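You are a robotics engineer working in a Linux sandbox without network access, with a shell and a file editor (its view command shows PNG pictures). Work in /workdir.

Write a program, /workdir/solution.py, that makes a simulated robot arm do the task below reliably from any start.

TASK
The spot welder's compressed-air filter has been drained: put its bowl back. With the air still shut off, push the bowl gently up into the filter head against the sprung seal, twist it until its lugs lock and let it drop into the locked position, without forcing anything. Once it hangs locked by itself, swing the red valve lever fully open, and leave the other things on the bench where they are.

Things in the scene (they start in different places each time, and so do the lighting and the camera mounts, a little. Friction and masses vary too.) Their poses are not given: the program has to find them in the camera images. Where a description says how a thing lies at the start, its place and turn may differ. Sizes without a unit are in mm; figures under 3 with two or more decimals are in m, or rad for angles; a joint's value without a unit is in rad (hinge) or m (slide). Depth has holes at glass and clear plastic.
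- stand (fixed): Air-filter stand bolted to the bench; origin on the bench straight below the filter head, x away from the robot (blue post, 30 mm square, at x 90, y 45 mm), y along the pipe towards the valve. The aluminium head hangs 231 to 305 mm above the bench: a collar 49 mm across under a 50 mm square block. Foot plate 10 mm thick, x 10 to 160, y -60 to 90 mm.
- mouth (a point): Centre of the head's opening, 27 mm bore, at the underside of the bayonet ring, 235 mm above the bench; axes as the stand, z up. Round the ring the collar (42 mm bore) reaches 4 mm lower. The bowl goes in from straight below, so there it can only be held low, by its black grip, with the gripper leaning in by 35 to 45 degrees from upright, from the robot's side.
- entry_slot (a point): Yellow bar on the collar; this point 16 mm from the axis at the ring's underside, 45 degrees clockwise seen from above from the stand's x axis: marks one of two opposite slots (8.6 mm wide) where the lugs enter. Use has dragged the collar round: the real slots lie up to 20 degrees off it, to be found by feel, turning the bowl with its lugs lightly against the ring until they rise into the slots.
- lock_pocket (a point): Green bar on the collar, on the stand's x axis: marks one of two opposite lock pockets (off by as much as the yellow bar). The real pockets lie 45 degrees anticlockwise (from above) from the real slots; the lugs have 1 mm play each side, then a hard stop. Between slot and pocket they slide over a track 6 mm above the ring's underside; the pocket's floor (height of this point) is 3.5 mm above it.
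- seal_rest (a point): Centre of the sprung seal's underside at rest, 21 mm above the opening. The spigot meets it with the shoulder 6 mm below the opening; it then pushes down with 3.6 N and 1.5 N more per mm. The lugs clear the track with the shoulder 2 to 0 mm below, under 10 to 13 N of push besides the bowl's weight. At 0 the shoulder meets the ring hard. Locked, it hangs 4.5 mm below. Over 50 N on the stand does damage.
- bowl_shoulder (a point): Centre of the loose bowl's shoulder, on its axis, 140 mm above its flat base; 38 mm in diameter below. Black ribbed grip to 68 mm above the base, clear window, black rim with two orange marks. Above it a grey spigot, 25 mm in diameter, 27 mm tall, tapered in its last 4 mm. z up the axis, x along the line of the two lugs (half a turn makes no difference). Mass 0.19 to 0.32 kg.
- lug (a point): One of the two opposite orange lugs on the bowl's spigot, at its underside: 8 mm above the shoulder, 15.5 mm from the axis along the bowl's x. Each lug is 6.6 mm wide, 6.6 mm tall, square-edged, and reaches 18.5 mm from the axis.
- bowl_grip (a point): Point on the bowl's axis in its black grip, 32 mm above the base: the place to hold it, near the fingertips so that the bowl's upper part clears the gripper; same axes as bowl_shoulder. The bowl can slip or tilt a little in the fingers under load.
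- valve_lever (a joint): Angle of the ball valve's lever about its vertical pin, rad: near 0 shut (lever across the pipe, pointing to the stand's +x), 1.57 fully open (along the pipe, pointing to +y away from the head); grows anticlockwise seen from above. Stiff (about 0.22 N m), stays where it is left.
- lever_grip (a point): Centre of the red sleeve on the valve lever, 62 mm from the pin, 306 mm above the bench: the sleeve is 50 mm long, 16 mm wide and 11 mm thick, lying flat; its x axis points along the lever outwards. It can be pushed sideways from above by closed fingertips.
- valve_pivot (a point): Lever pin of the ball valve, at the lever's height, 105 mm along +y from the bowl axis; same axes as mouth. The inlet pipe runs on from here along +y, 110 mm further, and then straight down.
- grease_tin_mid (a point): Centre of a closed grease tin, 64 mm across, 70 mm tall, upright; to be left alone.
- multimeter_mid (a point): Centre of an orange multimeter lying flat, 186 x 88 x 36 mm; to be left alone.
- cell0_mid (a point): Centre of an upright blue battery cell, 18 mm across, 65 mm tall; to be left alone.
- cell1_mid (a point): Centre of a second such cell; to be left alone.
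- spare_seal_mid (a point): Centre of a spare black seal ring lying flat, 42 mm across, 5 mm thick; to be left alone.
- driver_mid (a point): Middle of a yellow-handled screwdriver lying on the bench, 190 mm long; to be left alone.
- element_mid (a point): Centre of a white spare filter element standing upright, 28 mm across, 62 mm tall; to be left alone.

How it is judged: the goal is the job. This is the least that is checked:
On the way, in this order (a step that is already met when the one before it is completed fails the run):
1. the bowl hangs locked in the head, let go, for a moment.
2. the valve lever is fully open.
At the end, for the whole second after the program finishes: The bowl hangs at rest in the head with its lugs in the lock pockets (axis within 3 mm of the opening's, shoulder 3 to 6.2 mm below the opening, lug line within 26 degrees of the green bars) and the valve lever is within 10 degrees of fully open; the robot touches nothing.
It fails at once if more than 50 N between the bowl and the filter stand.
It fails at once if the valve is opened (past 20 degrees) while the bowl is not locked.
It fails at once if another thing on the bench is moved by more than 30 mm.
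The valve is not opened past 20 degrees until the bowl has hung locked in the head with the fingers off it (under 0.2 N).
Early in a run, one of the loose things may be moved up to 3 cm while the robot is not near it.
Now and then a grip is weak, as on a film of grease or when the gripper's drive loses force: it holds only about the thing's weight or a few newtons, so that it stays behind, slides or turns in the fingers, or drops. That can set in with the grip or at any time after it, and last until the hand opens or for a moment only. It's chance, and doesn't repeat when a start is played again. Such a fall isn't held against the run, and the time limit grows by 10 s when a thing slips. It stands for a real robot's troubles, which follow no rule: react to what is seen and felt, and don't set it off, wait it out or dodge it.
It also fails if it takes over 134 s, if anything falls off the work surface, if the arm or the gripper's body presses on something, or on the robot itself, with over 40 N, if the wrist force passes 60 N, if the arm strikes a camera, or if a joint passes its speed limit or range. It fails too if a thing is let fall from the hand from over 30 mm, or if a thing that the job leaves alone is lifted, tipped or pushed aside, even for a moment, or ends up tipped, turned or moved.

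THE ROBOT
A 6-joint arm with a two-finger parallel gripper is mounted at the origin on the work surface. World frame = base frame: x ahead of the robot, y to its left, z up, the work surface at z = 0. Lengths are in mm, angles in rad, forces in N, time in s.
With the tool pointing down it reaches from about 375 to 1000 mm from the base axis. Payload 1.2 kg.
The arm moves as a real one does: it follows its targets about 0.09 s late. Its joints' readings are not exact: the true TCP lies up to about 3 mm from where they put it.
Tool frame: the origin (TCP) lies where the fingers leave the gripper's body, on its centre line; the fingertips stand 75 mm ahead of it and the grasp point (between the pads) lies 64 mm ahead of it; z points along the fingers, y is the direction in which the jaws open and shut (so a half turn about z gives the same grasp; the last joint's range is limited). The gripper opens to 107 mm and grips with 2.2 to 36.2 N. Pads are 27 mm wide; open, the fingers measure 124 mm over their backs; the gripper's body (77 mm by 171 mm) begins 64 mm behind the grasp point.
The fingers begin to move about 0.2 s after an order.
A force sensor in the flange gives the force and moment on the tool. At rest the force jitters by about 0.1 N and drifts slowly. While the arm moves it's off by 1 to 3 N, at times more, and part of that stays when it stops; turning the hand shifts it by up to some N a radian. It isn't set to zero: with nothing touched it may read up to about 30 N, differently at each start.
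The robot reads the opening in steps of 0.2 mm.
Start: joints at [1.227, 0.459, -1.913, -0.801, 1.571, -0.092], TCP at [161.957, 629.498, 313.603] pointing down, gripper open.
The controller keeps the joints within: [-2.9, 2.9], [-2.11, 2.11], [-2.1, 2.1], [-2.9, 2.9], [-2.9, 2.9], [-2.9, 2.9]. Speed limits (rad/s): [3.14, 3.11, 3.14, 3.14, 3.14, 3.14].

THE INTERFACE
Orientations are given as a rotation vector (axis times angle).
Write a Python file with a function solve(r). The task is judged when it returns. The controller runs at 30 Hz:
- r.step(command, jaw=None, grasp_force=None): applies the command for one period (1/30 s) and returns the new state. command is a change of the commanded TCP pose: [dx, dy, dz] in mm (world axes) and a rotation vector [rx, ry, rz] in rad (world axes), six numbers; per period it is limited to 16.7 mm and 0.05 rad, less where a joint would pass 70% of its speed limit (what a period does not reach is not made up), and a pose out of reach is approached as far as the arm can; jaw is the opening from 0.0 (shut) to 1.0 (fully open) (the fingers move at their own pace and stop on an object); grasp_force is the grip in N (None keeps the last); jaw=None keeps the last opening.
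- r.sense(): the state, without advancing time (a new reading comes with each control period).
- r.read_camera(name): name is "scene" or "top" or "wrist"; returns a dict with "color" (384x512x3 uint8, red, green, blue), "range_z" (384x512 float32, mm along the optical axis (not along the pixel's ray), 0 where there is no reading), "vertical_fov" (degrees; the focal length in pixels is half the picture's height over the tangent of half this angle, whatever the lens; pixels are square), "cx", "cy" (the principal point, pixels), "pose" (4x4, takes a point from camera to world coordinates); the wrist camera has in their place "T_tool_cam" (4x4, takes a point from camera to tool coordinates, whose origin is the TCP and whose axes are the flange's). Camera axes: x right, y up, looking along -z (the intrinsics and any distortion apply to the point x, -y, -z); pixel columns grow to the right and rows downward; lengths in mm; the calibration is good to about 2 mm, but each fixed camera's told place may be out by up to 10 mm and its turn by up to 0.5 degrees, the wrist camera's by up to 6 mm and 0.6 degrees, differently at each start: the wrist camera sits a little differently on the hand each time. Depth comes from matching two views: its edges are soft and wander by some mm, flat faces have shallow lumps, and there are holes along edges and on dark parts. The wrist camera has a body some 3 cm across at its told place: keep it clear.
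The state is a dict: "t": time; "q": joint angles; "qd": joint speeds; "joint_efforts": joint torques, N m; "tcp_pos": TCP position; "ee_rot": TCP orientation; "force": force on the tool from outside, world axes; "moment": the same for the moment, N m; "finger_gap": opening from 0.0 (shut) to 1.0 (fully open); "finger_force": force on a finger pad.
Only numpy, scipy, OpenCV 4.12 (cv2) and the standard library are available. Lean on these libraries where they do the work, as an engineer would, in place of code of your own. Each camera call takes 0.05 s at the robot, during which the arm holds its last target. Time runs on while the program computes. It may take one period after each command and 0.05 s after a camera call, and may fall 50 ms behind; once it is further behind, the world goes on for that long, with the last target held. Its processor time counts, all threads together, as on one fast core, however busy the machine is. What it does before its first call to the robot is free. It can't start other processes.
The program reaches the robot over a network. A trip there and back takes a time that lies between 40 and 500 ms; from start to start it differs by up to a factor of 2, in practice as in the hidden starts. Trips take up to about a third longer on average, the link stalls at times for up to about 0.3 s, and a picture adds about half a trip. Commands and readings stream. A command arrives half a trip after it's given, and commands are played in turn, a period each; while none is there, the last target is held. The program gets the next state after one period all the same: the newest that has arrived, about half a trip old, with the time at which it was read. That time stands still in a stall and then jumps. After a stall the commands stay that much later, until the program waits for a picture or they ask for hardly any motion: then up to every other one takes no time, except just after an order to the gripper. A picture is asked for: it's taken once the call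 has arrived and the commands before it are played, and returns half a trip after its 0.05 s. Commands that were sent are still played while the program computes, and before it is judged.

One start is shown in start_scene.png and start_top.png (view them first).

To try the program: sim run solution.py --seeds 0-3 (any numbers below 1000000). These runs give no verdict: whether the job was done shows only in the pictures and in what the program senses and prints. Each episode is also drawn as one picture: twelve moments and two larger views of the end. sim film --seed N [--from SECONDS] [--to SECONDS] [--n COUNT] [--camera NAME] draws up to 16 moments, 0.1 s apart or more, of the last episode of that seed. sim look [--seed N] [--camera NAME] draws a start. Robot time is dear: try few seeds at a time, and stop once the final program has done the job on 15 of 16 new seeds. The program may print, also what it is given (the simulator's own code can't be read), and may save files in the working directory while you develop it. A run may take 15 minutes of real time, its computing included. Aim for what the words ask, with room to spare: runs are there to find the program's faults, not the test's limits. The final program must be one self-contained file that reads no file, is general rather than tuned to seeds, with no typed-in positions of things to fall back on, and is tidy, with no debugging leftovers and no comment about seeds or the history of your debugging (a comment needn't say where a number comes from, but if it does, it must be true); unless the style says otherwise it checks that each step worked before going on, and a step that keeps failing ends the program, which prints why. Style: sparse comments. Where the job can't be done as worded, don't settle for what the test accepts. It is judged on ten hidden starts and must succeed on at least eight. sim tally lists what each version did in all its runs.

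View /workdir/start_scene.png

View /workdir/start_top.png

```bash
cd /workdir; ls -la; sim --help; sim run --help; sim film --help; sim look --help; nproc; python3 -V
```

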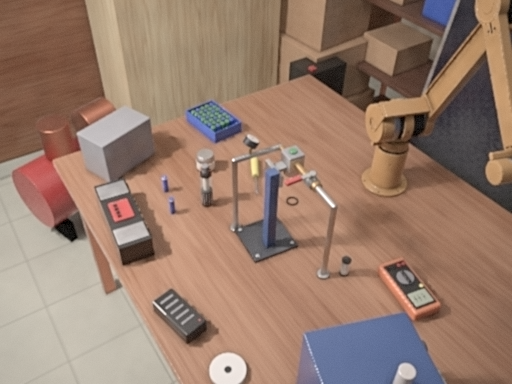

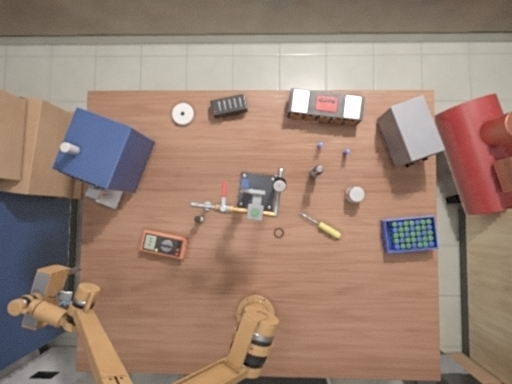

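```text
total 536
drwxr-xr-x  3 agent agent   4096 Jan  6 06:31 .
drwxr-xr-x 23 root  root    4096 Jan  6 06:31 ..
drwxr-xr-x  2 agent agent   4096 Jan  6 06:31 pics
-rw-r--r--  1 agent agent 277015 Jan  1  1970 start_scene.png
-rw-r--r--  1 agent agent 257325 Jan  1  1970 start_top.png
usage: sim [-h] {run,look,film,tally} ...

positional arguments:
  {run,look,film,tally}

options:
  -h, --help            show this help message and exit
usage: sim run [-h] [--seeds SEEDS] [--film] program

positional arguments:
  program

options:
  -h, --help     show this help message and exit
  --seeds SEEDS
  --film
usage: sim film [-h] [--seed SEED] [--from START] [--to STOP] [--n N]
                [--camera CAMERA]

options:
  -h, --help       show this help message and exit
  --seed SEED
  --from START
  --to STOP
  --n N
  --camera CAMERA
usage: sim look [-h] [--seed SEED] [--camera CAMERA]

options:
  -h, --help       show this help message and exit
  --seed SEED
  --camera CAMERA
4
Python 3.13.15
```

```bash
cd /workdir; for s in 0 1 2 3; do sim look --seed $s; done; sim look --seed 0 --camera wrist; sim look --seed 0 --camera top; ls pics; python3 -c "import matplotlib, PIL"
```

```text
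picture: /workdir/pics/look_1.png
picture: /workdir/pics/look_2.png
picture: /workdir/pics/look_3.png
picture: /workdir/pics/look_4.png
picture: /workdir/pics/look_5.png
picture: /workdir/pics/look_6.png
look_1.png
look_2.png
look_3.png
look_4.png
look_5.png
look_6.png
Traceback (most recent call last):
  File "<string>", line 1, in <module>
    import matplotlib, PIL
ModuleNotFoundError: No module named 'matplotlib'
```

```bash
cd /workdir; python3 -c "
import cv2,numpy as np
im=[cv2.imread(f'pics/look_{i}.png') for i in range(1,7)]
print([i.shape for i in im])
cv2.imwrite('m.png',np.vstack([np.hstack(im[:3]),np.hstack(im[3:])]))"
```

View /workdir/m.png

```text
[(384, 512, 3), (384, 512, 3), (384, 512, 3), (384, 512, 3), (384, 512, 3), (384, 512, 3)]
```

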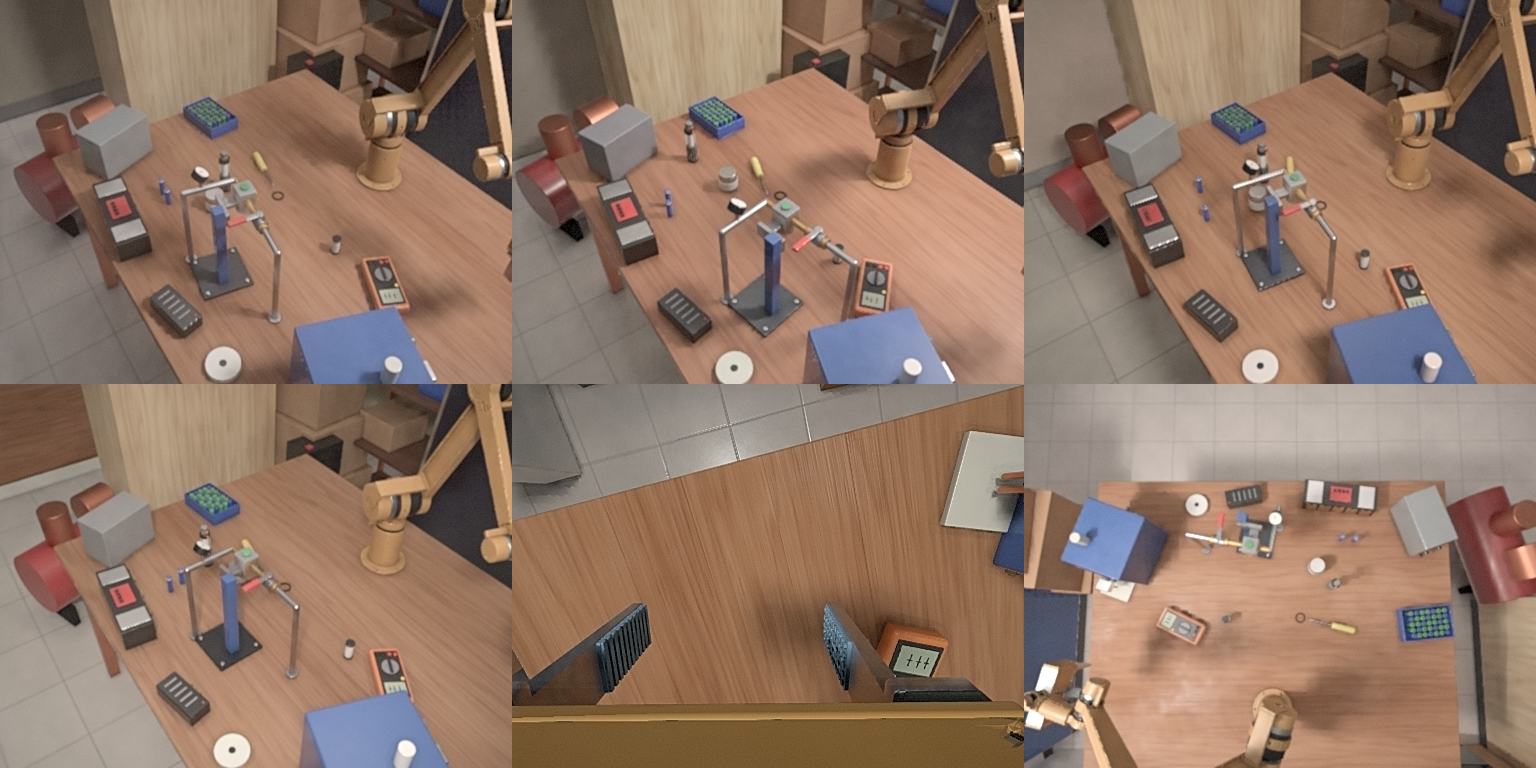

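```bash
cd /workdir; mkdir -p d; cat > p0.py <<'E'
import numpy as np, pickle, time, os
def solve(r):
    s=r.sense(); print(s)
    D={n:r.read_camera(n) for n in('scene','top','wrist')}
    D['s']=s
    for n in('scene','top','wrist'): print(n,{k:v for k,v in D[n].items() if k not in('color','range_z')})
    print(r.sense()['t'])
    pickle.dump(D,open(f'/workdir/d/start_{time.time():.3f}.pkl','wb'))
E
time sim run p0.py --seeds 0-7 | head -120; ls d
```

```text
seed 0: ran (2.6 s)
  peaks (forces smoothed over 0.04 s; joint_speed as a share of its limit): {'wrist_N': 0.03, 'joint_speed': 0.0}
  printed:
    {'t': 0.0, 'q': array([ 1.22659733,  0.45912069, -1.91292804, -0.80004052,  1.57080602,
           -0.09240401]), 'qd': array([ 1.28841757e-03, -7.86968903e-04, -2.04957311e-03, -9.12554547e-04,
           -1.67024108e-03,  5.62655880e-05]), 'joint_efforts': array([ 1.06429519e-02, -2.08100093e+01,  8.93687873e+00, -1.95981106e+00,
           -8.19477303e-03,  5.13986994e-03]), 'tcp_pos': array([161.93728257, 629.4412817 , 313.10335476]), 'ee_rot': array([ 2.48228692e+00,  1.92452977e+00, -1.61348797e-03]), 'force': array([  9.08626386,  17.34306078, -29.04192385]), 'moment': array([ 0.46108516, -0.55281215, -0.18448184]), 'finger_force': 0.0, 'finger_gap': 1.000037467216186}
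    scene {'vertical_fov': 41.4219466109777, 'cx': 256.29988371584983, 'cy': 190.08582832721743, 'pose': array([[-8.31068594e-01, -3.73847931e-01,  4.11779937e-01,
             1.12333845e+03],
           [ 5.56063054e-01, -5.73036866e-01,  6.02015473e-01,
             8.90945643e+02],
           [ 1.09028458e-02,  7.29291762e-01,  6.84115965e-01,
             1.21473939e+03],
           [ 0.00000000e+00,  0.00000000e+00,  0.00000000e+00,
             1.00000000e+00]])}
    top {'vertical_fov': 62.48310315104874, 'cx': 257.4042629453351, 'cy': 191.6281613642817, 'pose': array([[-1.01873803e-02,  9.95224548e-01, -9.70789150e-02,
             4.12968035e+02],
           [-9.99946653e-01, -9.97364088e-03,  2.68672763e-03,
            -3.44974366e+01],
           [ 1.70566705e-03,  9.71011068e-02,  9.95273061e-01,
             1.32567041e+03],
           [ 0.00000000e+00,  0.00000000e+00,  0.00000000e+00,
             1.00000000e+00]])}
    wrist {'vertical_fov': 69.99500464452157, 'cx': 256.37149011382036, 'cy': 186.72881676995084, 'T_tool_cam': array([[ 2.06579669e-04,  9.66798705e-01,  2.55539082e-01,
             7.05013016e+01],
           [ 9.99999956e-01, -2.54344144e-04,  1.53870509e-04,
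             2.03098560e+01],
           [ 2.13756678e-04,  2.55539038e-01, -9.66798714e-01,
            -8.31396078e+01],
           [ 0.00000000e+00,  0.00000000e+00,  0.00000000e+00,
             1.00000000e+00]])}
    1.1833
seed 1: ran (3.43 s)
  peaks (forces smoothed over 0.04 s; joint_speed as a share of its limit): {'wrist_N': 0.03, 'joint_speed': 0.0}
  printed:
    {'t': 0.0, 'q': array([ 1.22659926,  0.45912246, -1.91293073, -0.80004244,  1.57080657,
           -0.0923989 ]), 'qd': array([-3.05523933e-04,  3.36648692e-04, -1.70961287e-03, -4.91772461e-05,
            2.76520059e-03,  2.06745372e-03]), 'joint_efforts': array([ 1.34375393e-02, -2.08269081e+01,  8.94325695e+00, -1.95789725e+00,
            6.04582211e-03,  1.19858446e-02]), 'tcp_pos': array([161.9357379 , 629.44090895, 313.10137948]), 'ee_rot': array([ 2.48228926e+00,  1.92452527e+00, -1.61731165e-03]), 'force': array([  2.54931194, -16.61973073,  -7.49117547]), 'moment': array([-0.18092538,  0.05885733, -0.17228804]), 'finger_force': 0.0, 'finger_gap': 1.000037467216186}
    scene {'vertical_fov': 41.4219466109777, 'cx': 256.29988371584983, 'cy': 190.08582832721743, 'pose': array([[-8.23468936e-01, -3.83277564e-01,  4.18326690e-01,
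             1.12786233e+03],
           [ 5.67329742e-01, -5.64042241e-01,  5.99994428e-01,
             8.70700267e+02],
           [ 5.98952123e-03,  7.31405947e-01,  6.81916026e-01,
             1.17253397e+03],
           [ 0.00000000e+00,  0.00000000e+00,  0.00000000e+00,
             1.00000000e+00]])}
    top {'vertical_fov': 62.48310315104874, 'cx': 257.4042629453351, 'cy': 191.6281613642817, 'pose': array([[-1.99477610e-02,  9.94067801e-01, -1.06917229e-01,
             3.90514907e+02],
           [-9.99785732e-01, -2.04245254e-02, -3.36593250e-03,
            -2.24149511e+01],
           [-5.52969877e-03,  1.06827177e-01,  9.94262227e-01,
             1.34355383e+03],
           [ 0.00000000e+00,  0.00000000e+00,  0.00000000e+00,
             1.00000000e+00]])}
    wrist {'vertical_fov': 69.99500464452157, 'cx': 256.37149011382036, 'cy': 186.72881676995084, 'T_tool_cam': array([[ 2.06579669e-04,  9.66798705e-01,  2.55539082e-01,
             7.05009838e+01],
           [ 9.99999956e-01, -2.54344144e-04,  1.53870509e-04,
             2.03136129e+01],
           [ 2.13756678e-04,  2.55539038e-01, -9.66798714e-01,
            -8.31484143e+01],
           [ 0.00000000e+00,  0.00000000e+00,  0.00000000e+00,
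             1.00000000e+00]])}
    1.8583
seed 2: ran (2.98 s)
  peaks (forces smoothed over 0.04 s; joint_speed as a share of its limit): {'wrist_N': 0.03, 'joint_speed': 0.0}
  printed:
    {'t': 0.0, 'q': array([ 1.22660187,  0.45912252, -1.91292949, -0.8000407 ,  1.57080447,
           -0.09239735]), 'qd': array([-0.00059296, -0.00110246,  0.00172445,  0.00087839,  0.00164834,
           -0.00163859]), 'joint_efforts': array([ 1.06892472e-02, -2.08382677e+01,  8.93637512e+00, -1.96006797e+00,
           -7.02542913e-03, -9.29785529e-03]), 'tcp_pos': array([161.93447447, 629.4414832 , 313.10158765]), 'ee_rot': array([ 2.48228661e+00,  1.92452530e+00, -1.61628547e-03]), 'force': array([ -0.68043591,  -6.26237481, -24.94590357]), 'moment': array([ 0.17700068,  0.3561015 , -0.09231472]), 'finger_force': 0.0, 'finger_gap': 1.000037467216186}
    scene {'vertical_fov': 41.4219466109777, 'cx': 256.29988371584983, 'cy': 190.08582832721743, 'pose': array([[-8.22921546e-01, -3.95309660e-01,  4.08081367e-01,
             1.14136499e+03],
           [ 5.67887494e-01, -5.50261785e-01,  6.12140312e-01,
             9.00325480e+02],
           [-1.74333973e-02,  7.35487757e-01,  6.77313691e-01,
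             1.19654277e+03],
           [ 0.00000000e+00,  0.00000000e+00,  0.00000000e+00,
             1.00000000e+00]])}
    top {'vertical_fov': 62.48310315104874, 'cx': 257.4042629453351, 'cy': 191.6281613642817, 'pose': array([[ 1.39050975e-02,  9.94476271e-01, -1.04036509e-01,
             4.05450872e+02],
           [-9.99585857e-01,  1.64468884e-02,  2.36138390e-02,
            -7.37256709e+00],
           [ 2.51944794e-02,  1.03665071e-01,  9.94293111e-01,
             1.35333223e+03],
           [ 0.00000000e+00,  0.00000000e+00,  0.00000000e+00,
             1.00000000e+00]])}
    wrist {'vertical_fov': 69.99500464452157, 'cx': 256.37149011382036, 'cy': 186.72881676995084, 'T_tool_cam': array([[ 2.06579669e-04,  9.66798705e-01,  2.55539082e-01,
             7.04921582e+01],
           [ 9.99999956e-01, -2.54344144e-04,  1.53870509e-04,
             2.03180192e+01],
           [ 2.13756678e-04,  2.55539038e-01, -9.66798714e-01,
            -8.31585808e+01],
           [ 0.00000000e+00,  0.00000000e+00,  0.00000000e+00,
             1.00000000e+00]])}
    1.5
seed 3: ran (2.87 s)
  peaks (forces smoothed over 0.04 s; joint_speed as a share of its limit): {'wrist_N': 0.03, 'joint_speed': 0.0}
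  printed:
    {'t': 0.0, 'q': array([ 1.22659999,  0.45912217, -1.91293142, -0.80004091,  1.57080917,
           -0.09239992]), 'qd': array([-0.00097256,  0.00108199,  0.00051093,  0.00133722, -0.00020366,
           -0.0010973 ]), 'joint_efforts': array([-9.67227495e-05, -2.08573530e+01,  8.93347185e+00, -1.94561005e+00,
           -9.44203298e-04, -1.86299592e-03]), 'tcp_pos': array([161.93475676, 629.44066525, 313.10104081]), 'ee_rot': array([ 2.48228850e+00,  1.92452814e+00, -1.62206158e-03]), 'force': array([8.2121933 , 0.04016212, 0.90985681]), 'moment': array([-0.00313244, -0.10705852, -0.05219016]), 'finger_force': 0.0, 'finger_gap': 1.000037467216186}
    scene {'vertical_fov': 41.4219466109777, 'cx': 256.29988371584983, 'cy': 190.08582832721743, 'pose': array([[-8.27185869e-01, -3.85846980e-01,  4.08516395e-01,
             1.14189035e+03],
           [ 5.61875460e-01, -5.57952129e-01,  6.10725297e-01,
             8.85788118e+02],
           [-7.71391939e-03,  7.34718674e-01,  6.78328067e-01,
             1.19810722e+03],
           [ 0.00000000e+00,  0.00000000e+00,  0.00000000e+00,
             1.00000000e+00]])}
    top {'vertical_fov': 62.48310315104874, 'cx': 257.4042629453351, 'cy': 191.6281613642817, 'pose': array([[ 2.35257923e-02,  9.97125575e-01, -7.20216949e-02,
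             4.18015151e+02],
           [-9.99703943e-01,  2.30167067e-02, -7.89040562e-03,
            -2.39218013e+01],
           [-6.21002302e-03,  7.21860004e-02,  9.97371855e-01,
             1.35339873e+03],
           [ 0.00000000e+00,  0.00000000e+00,  0.00000000e+00,
             1.00000000e+00]])}
    wrist {'vertical_fov': 69.99500464452157, 'cx': 256.37149011382036, 'cy': 186.72881676995084, 'T_tool_cam': array([[ 2.06579669e-04,  9.66798705e-01,  2.55539082e-01,
start_1799217147.924.pkl
start_1799217148.040.pkl
start_1799217148.330.pkl
start_1799217149.040.pkl

real	0m9.016s
user	0m0.061s
sys	0m0.021s
```

```bash
cd /workdir; sim tally; ls d; cat > u.py <<'E'
import numpy as np, cv2, pickle, glob
from scipy.spatial.transform import Rotation as Rot
def cloud(c,T=None):
    T=c['pose'] if T is None else T
    z=c['range_z'];h,w=z.shape;f=h/2/np.tan(np.radians(c['vertical_fov'])/2)
    v,u=np.mgrid[:h,:w]
    p=np.stack([(u-c['cx'])/f*z,-(v-c['cy'])/f*z,-z],-1)
    P=p@T[:3,:3].T+T[:3,3];P[z==0]=np.nan
    return P
def cm(z,a,b):
    o=cv2.applyColorMap(np.clip(np.nan_to_num((z-a)/(b-a))*255,0,255).astype('uint8'),cv2.COLORMAP_TURBO);o[np.isnan(z)]=0;return o
E
python3 -c "
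from u import *
rows=[]
for f in sorted(glob.glob('d/start*'))[:3]:
    D=pickle.load(open(f,'rb'))
    r=[]
    for n,(a,b) in (('top',(170,90)),('scene',(130,110))):
        c=D[n];P=cloud(c)
        for im in (c['color'][...,::-1],cm(P[...,2],-20,340)):
            r.append(cv2.resize(im[b:b+180,a:a+220],None,fx=2.2,fy=2.2,interpolation=cv2.INTER_CUBIC))
    rows.append(np.hstack(r))
cv2.imwrite('m.png',np.vstack(rows))"
```

View /workdir/m.png

```text
version 1, p0.py: 7 runs, on seeds 0-6; peak wrist force 0 N, highest fall 0 mm, largest shift of a thing to be left alone 0 mm
The program as it stands hasn't run.
start_1799217147.924.pkl
start_1799217148.040.pkl
start_1799217148.330.pkl
start_1799217149.040.pkl
start_1799217156.610.pkl
start_1799217156.677.pkl
start_1799217157.820.pkl
```

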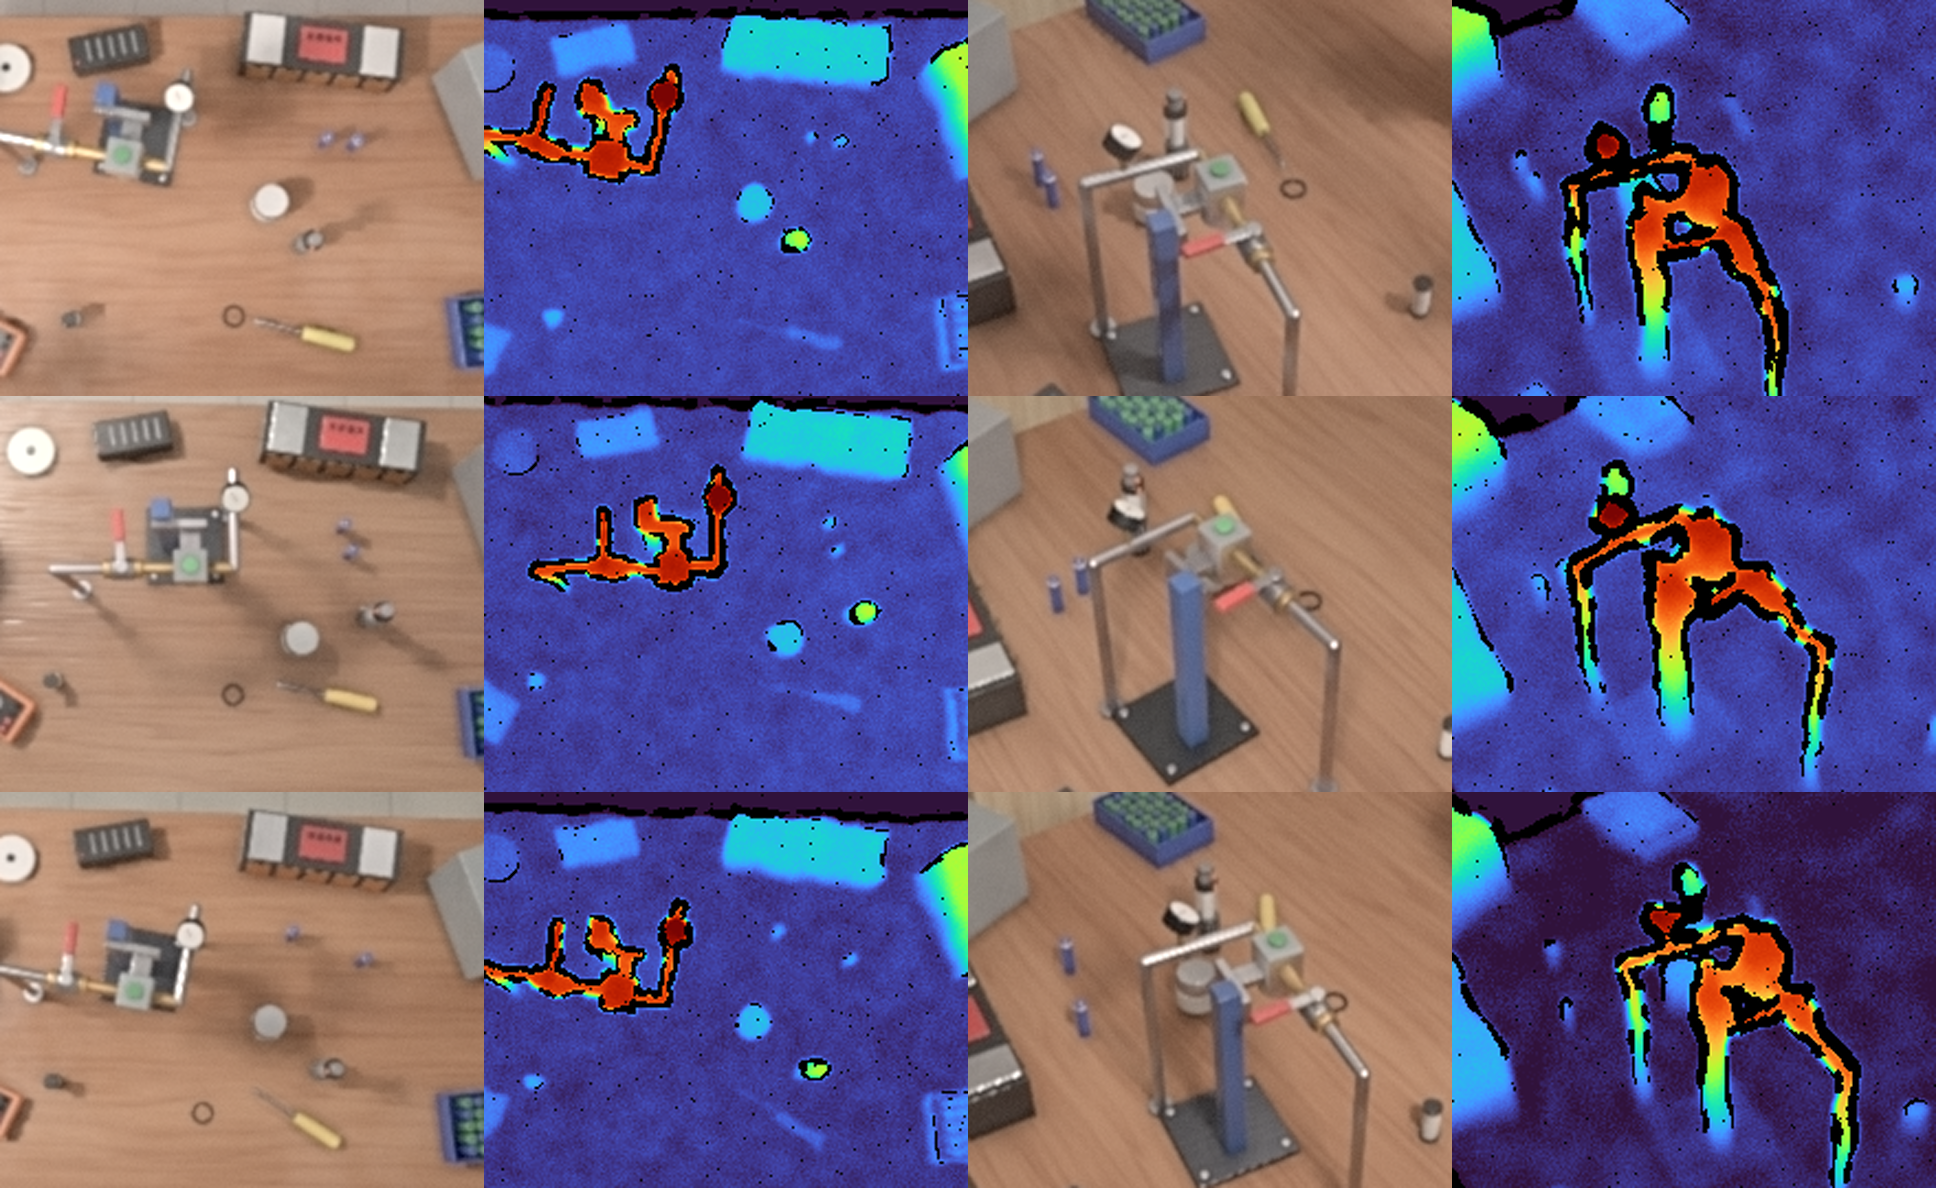

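```bash
cd /workdir; cat > base.py <<'E'
import numpy as np, cv2, pickle, time
from scipy.spatial.transform import Rotation as Rot
def cloud(c,T=None):
    T=c['pose'] if T is None else T
    z=c['range_z'];h,w=z.shape;f=h/2/np.tan(np.radians(c['vertical_fov'])/2)
    v,u=np.mgrid[:h,:w]
    p=np.stack([(u-c['cx'])/f*z,-(v-c['cy'])/f*z,-z],-1)
    P=p@T[:3,:3].T+T[:3,3];P[z==0]=np.nan
    return P
def blobs(m):
    n,l=cv2.connectedComponents(m.astype('uint8'))
    return sorted([l==i for i in range(1,n)],key=lambda b:-b.sum())
def coarse(c):
    P=cloud(c);hsv=cv2.cvtColor(c['color'],cv2.COLOR_RGB2HSV).astype(int);H,S,V=hsv.transpose(2,0,1)
    z=P[...,2];near=(P[...,0]>300)&(P[...,0]<950)&(abs(P[...,1])<450)
    hi=near&(z>280)&(z<335)
    head=np.median(P[blobs(hi&(H>50)&(H<90)&(S>50))[0]],0)
    d=np.linalg.norm(P[...,:2]-head[:2],axis=-1)
    lev=np.median(P[blobs(hi&((H<6)|(H>170))&(S>90)&(d<170))[0]],0)
    yaw=np.arctan2(*(lev-head)[1::-1])-np.arctan2(105,62)
    bw=[]
    for b in blobs(near&(z>100)):
        q=P[b]
        if 10<b.sum()<200 and 145<np.percentile(q[:,2],85)<190: bw.append(np.median(q[q[:,2]>150],0))
    return head,lev,yaw,bw
def tool(az,lean,flip=False):
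    R=Rot.from_euler('z',az)*Rot.from_euler('y',-lean)*Rot.from_euler('x',np.pi)
    return R
class Arm:
    def __init__(s,r):
        s.r=r;s.s=r.sense();s.p=s.s['tcp_pos'].copy();s.R=Rot.from_rotvec(s.s['ee_rot']);s.log=[];s.pics=[]
    def go(s,p,R,**k):
        s.s=s.r.step(np.r_[p-s.p,(R*s.R.inv()).as_rotvec()],**k);s.p=np.array(p,float);s.R=R
        s.log.append(dict(s.s,cp=s.p,cR=R.as_rotvec()))
    def move(s,p,R,v=300,w=.9):
        p=np.array(p,float);p0=s.p;R0=s.R;rv=(R*R0.inv()).as_rotvec()
        n=int(max(np.linalg.norm(p-p0)/v,np.linalg.norm(rv)/w,.3)*30*1.5)
        for i in range(1,n+1):
            t=i/n;a=t*t*(3-2*t);s.go(p0+a*(p-p0),Rot.from_rotvec(a*rv)*R0)
    def wait(s,t,**k):
        for i in range(int(t*30)):s.go(s.p,s.R,**k)
    def pic(s,tag):
        s.wait(.3);c=s.r.read_camera('wrist');s.wait(.1);c['s']=s.s;c['tag']=tag;s.pics.append(c)
        print(tag,round(s.s['t'],1),s.s['q'].round(2),(s.s['tcp_pos']-s.p).round(2),s.s['force'].round(1))
E
python3 -c "
from base import *
import glob
np.set_printoptions(precision=1,suppress=True)
for f in sorted(glob.glob('d/start*')):
    D=pickle.load(open(f,'rb'));h,l,y,b=coarse(D['top']);print(h,l,round(np.degrees(y)),b)
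print(tool(0,.7).as_matrix(), Rot.from_rotvec(D['s']['ee_rot']).as_matrix())"
```

```text
[615.6  66.6 314.4] [698.  161.3 302.6] -10 [array([ 500.4, -241.6,  161.9])]
[577.7  -9.2 315.3] [632.  100.2 298.6] 4 [array([ 528.3, -337.5,  163.6])]
[551.9  56.1 310. ] [633.1 153.7 301.8] -9 [array([ 441.6, -281.8,  160.4])]
[578.2 183.4 308. ] [620.3 299.8 299.4] 11 [array([ 521.4, -439.6,  156.8])]
[515.6  62.1 302.9] [593.3 160.1 288.8] -8 [array([ 535.4, -267.4,  155.8])]
[461.4 139.2 306.6] [530.  244.2 293.7] -3 [array([ 420. , -131.9,  154.9])]
[535.6 127.5 311. ] [604.8 234.3 297.4] -2 [array([ 542.1, -199.2,  160.3])]
[[ 0.8 -0.   0.6]
 [ 0.  -1.  -0. ]
 [ 0.6  0.  -0.8]] [[ 0.2  1.  -0. ]
 [ 1.  -0.2 -0. ]
 [-0.  -0.  -1. ]]
```

```bash
cd /workdir; cat base.py > p1.py; cat >> p1.py <<'E'
def solve(r):
    A=Arm(r);top=r.read_camera('top');h,l,yaw,b=coarse(top);b=b[0]
    cam=np.array([70.5,20.3,-83.1]);ax=np.array([-.2555,0,.967])
    def view(t,az,lean,d,tag):
        R=tool(az,lean);A.move(t-R.apply(cam+d*ax),R);A.pic(tag)
    A.move([330,330,380],tool(.6,.2))
    H=np.r_[h[:2],250]
    view(H,yaw,1.35,260,'h0')
    view(H,yaw,1.2,240,'h1')
    view(H,yaw-.5,1.2,240,'h2')
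    view(np.r_[h[:2],305],yaw,.6,260,'h3')
    az=np.arctan2(b[1],b[0])
    view(np.r_[b[:2],165],az,.26,230,'b0')
    view(np.r_[b[:2],130],az,.8,260,'b1')
    view(np.r_[b[:2],130],az+.8,1.0,260,'b2')
    A.wait(1,jaw=0);A.pic('shut')
    sc=r.read_camera('scene');tp=r.read_camera('top')
    pickle.dump(dict(top=top,log=A.log,pics=A.pics,sc=sc,tp=tp),open(f'/workdir/d/p1_{int(h[0])}.pkl','wb'))
E
sim run p1.py --seeds 0-1; ls d pics
```

```text
seed 0: ran (21.27 s)
  peaks (forces smoothed over 0.04 s; joint_speed as a share of its limit): {'wrist_N': 3.51, 'joint_speed': 0.46}
  printed:
    h0 5.2 [ 0.48  0.69 -2.06 -2.29  0.9   0.29] [124.55 148.78 115.28] [ 11.1   5.6 -18.3]
    h1 6.6 [ 0.44  0.61 -2.04 -2.02  0.98  0.37] [124.72 148.99 115.05] [ 13.2   6.1 -18.9]
    h2 8.3 [ 0.55  0.6  -1.8  -1.28  0.57  1.04] [124.66 148.81 115.11] [ 11.7   2.8 -18.6]
    h3 10.4 [ 0.34  0.29 -1.64 -0.75  1.3   0.52] [124.62 148.79 115.28] [ 17.2   4.9 -23.9]
    b0 13.1 [-0.18  0.24 -1.99 -0.77  1.51  0.27] [124.67 148.93 115.48] [ 17.6   2.8 -27.7]
    b1 14.8 [-0.07  0.37 -2.1  -1.45  1.3   0.33] [228.92 148.89 170.67] [ 15.5   2.6 -23.2]
    b2 17.0 [-0.38  0.45 -2.1  -1.65  2.01 -0.55] [279.62 144.5  191.21] [ 14.8  10.  -21.1]
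    shut 18.9 [-0.38  0.45 -2.1  -1.65  2.01 -0.55] [279.63 144.54 191.09] [ 14.9   9.7 -21.1]
seed 1: ran (24.97 s)
  peaks (forces smoothed over 0.04 s; joint_speed as a share of its limit): {'wrist_N': 2.41, 'joint_speed': 0.55}
  printed:
    h0 5.3 [ 0.53  0.67 -2.09 -2.37  1.22  0.13] [138.11 163.93 124.52] [ -7.7 -16.6 -15.1]
    h1 6.9 [ 0.51  0.6  -2.05 -2.1   1.26  0.17] [138.51 163.78 124.41] [ -7.6 -16.9 -14.2]
    h2 8.9 [ 0.67  0.62 -1.85 -1.65  0.73  0.66] [138.36 163.88 124.54] [-11.  -13.6 -14.3]
    h3 11.3 [ 0.46  0.3  -1.62 -0.78  1.42  0.25] [138.39 163.76 124.6 ] [ -6.8 -17.3 -10.2]
    b0 15.4 [-0.42  0.37 -1.76 -0.66  1.51  0.28] [138.39 163.97 124.53] [ -9.6 -11.4  -7.6]
    b1 17.5 [-0.34  0.46 -2.1  -1.59  1.32  0.3 ] [173.96 154.4  139.53] [-10.9 -10.1 -11.4]
    b2 20.0 [-0.66  0.56 -2.1  -1.78  2.06 -0.55] [215.07 139.58 151.88] [ -8.8 -17.  -12.6]
    shut 22.1 [-0.66  0.56 -2.1  -1.78  2.06 -0.55] [214.92 139.4  152.13] [ -8.6 -17.2 -12.6]
seed 0 drawn, picture: /workdir/pics/film_9_0.png
seed 1 drawn, picture: /workdir/pics/film_9_1.png
2 run
d:
p1_578.pkl
p1_615.pkl
start_1799217147.924.pkl
start_1799217148.040.pkl
start_1799217148.330.pkl
start_1799217149.040.pkl
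start_1799217156.610.pkl
start_1799217156.677.pkl
start_1799217157.820.pkl

pics:
film_9_0.png
film_9_1.png
look_1.png
look_2.png
look_3.png
look_4.png
look_5.png
look_6.png
```

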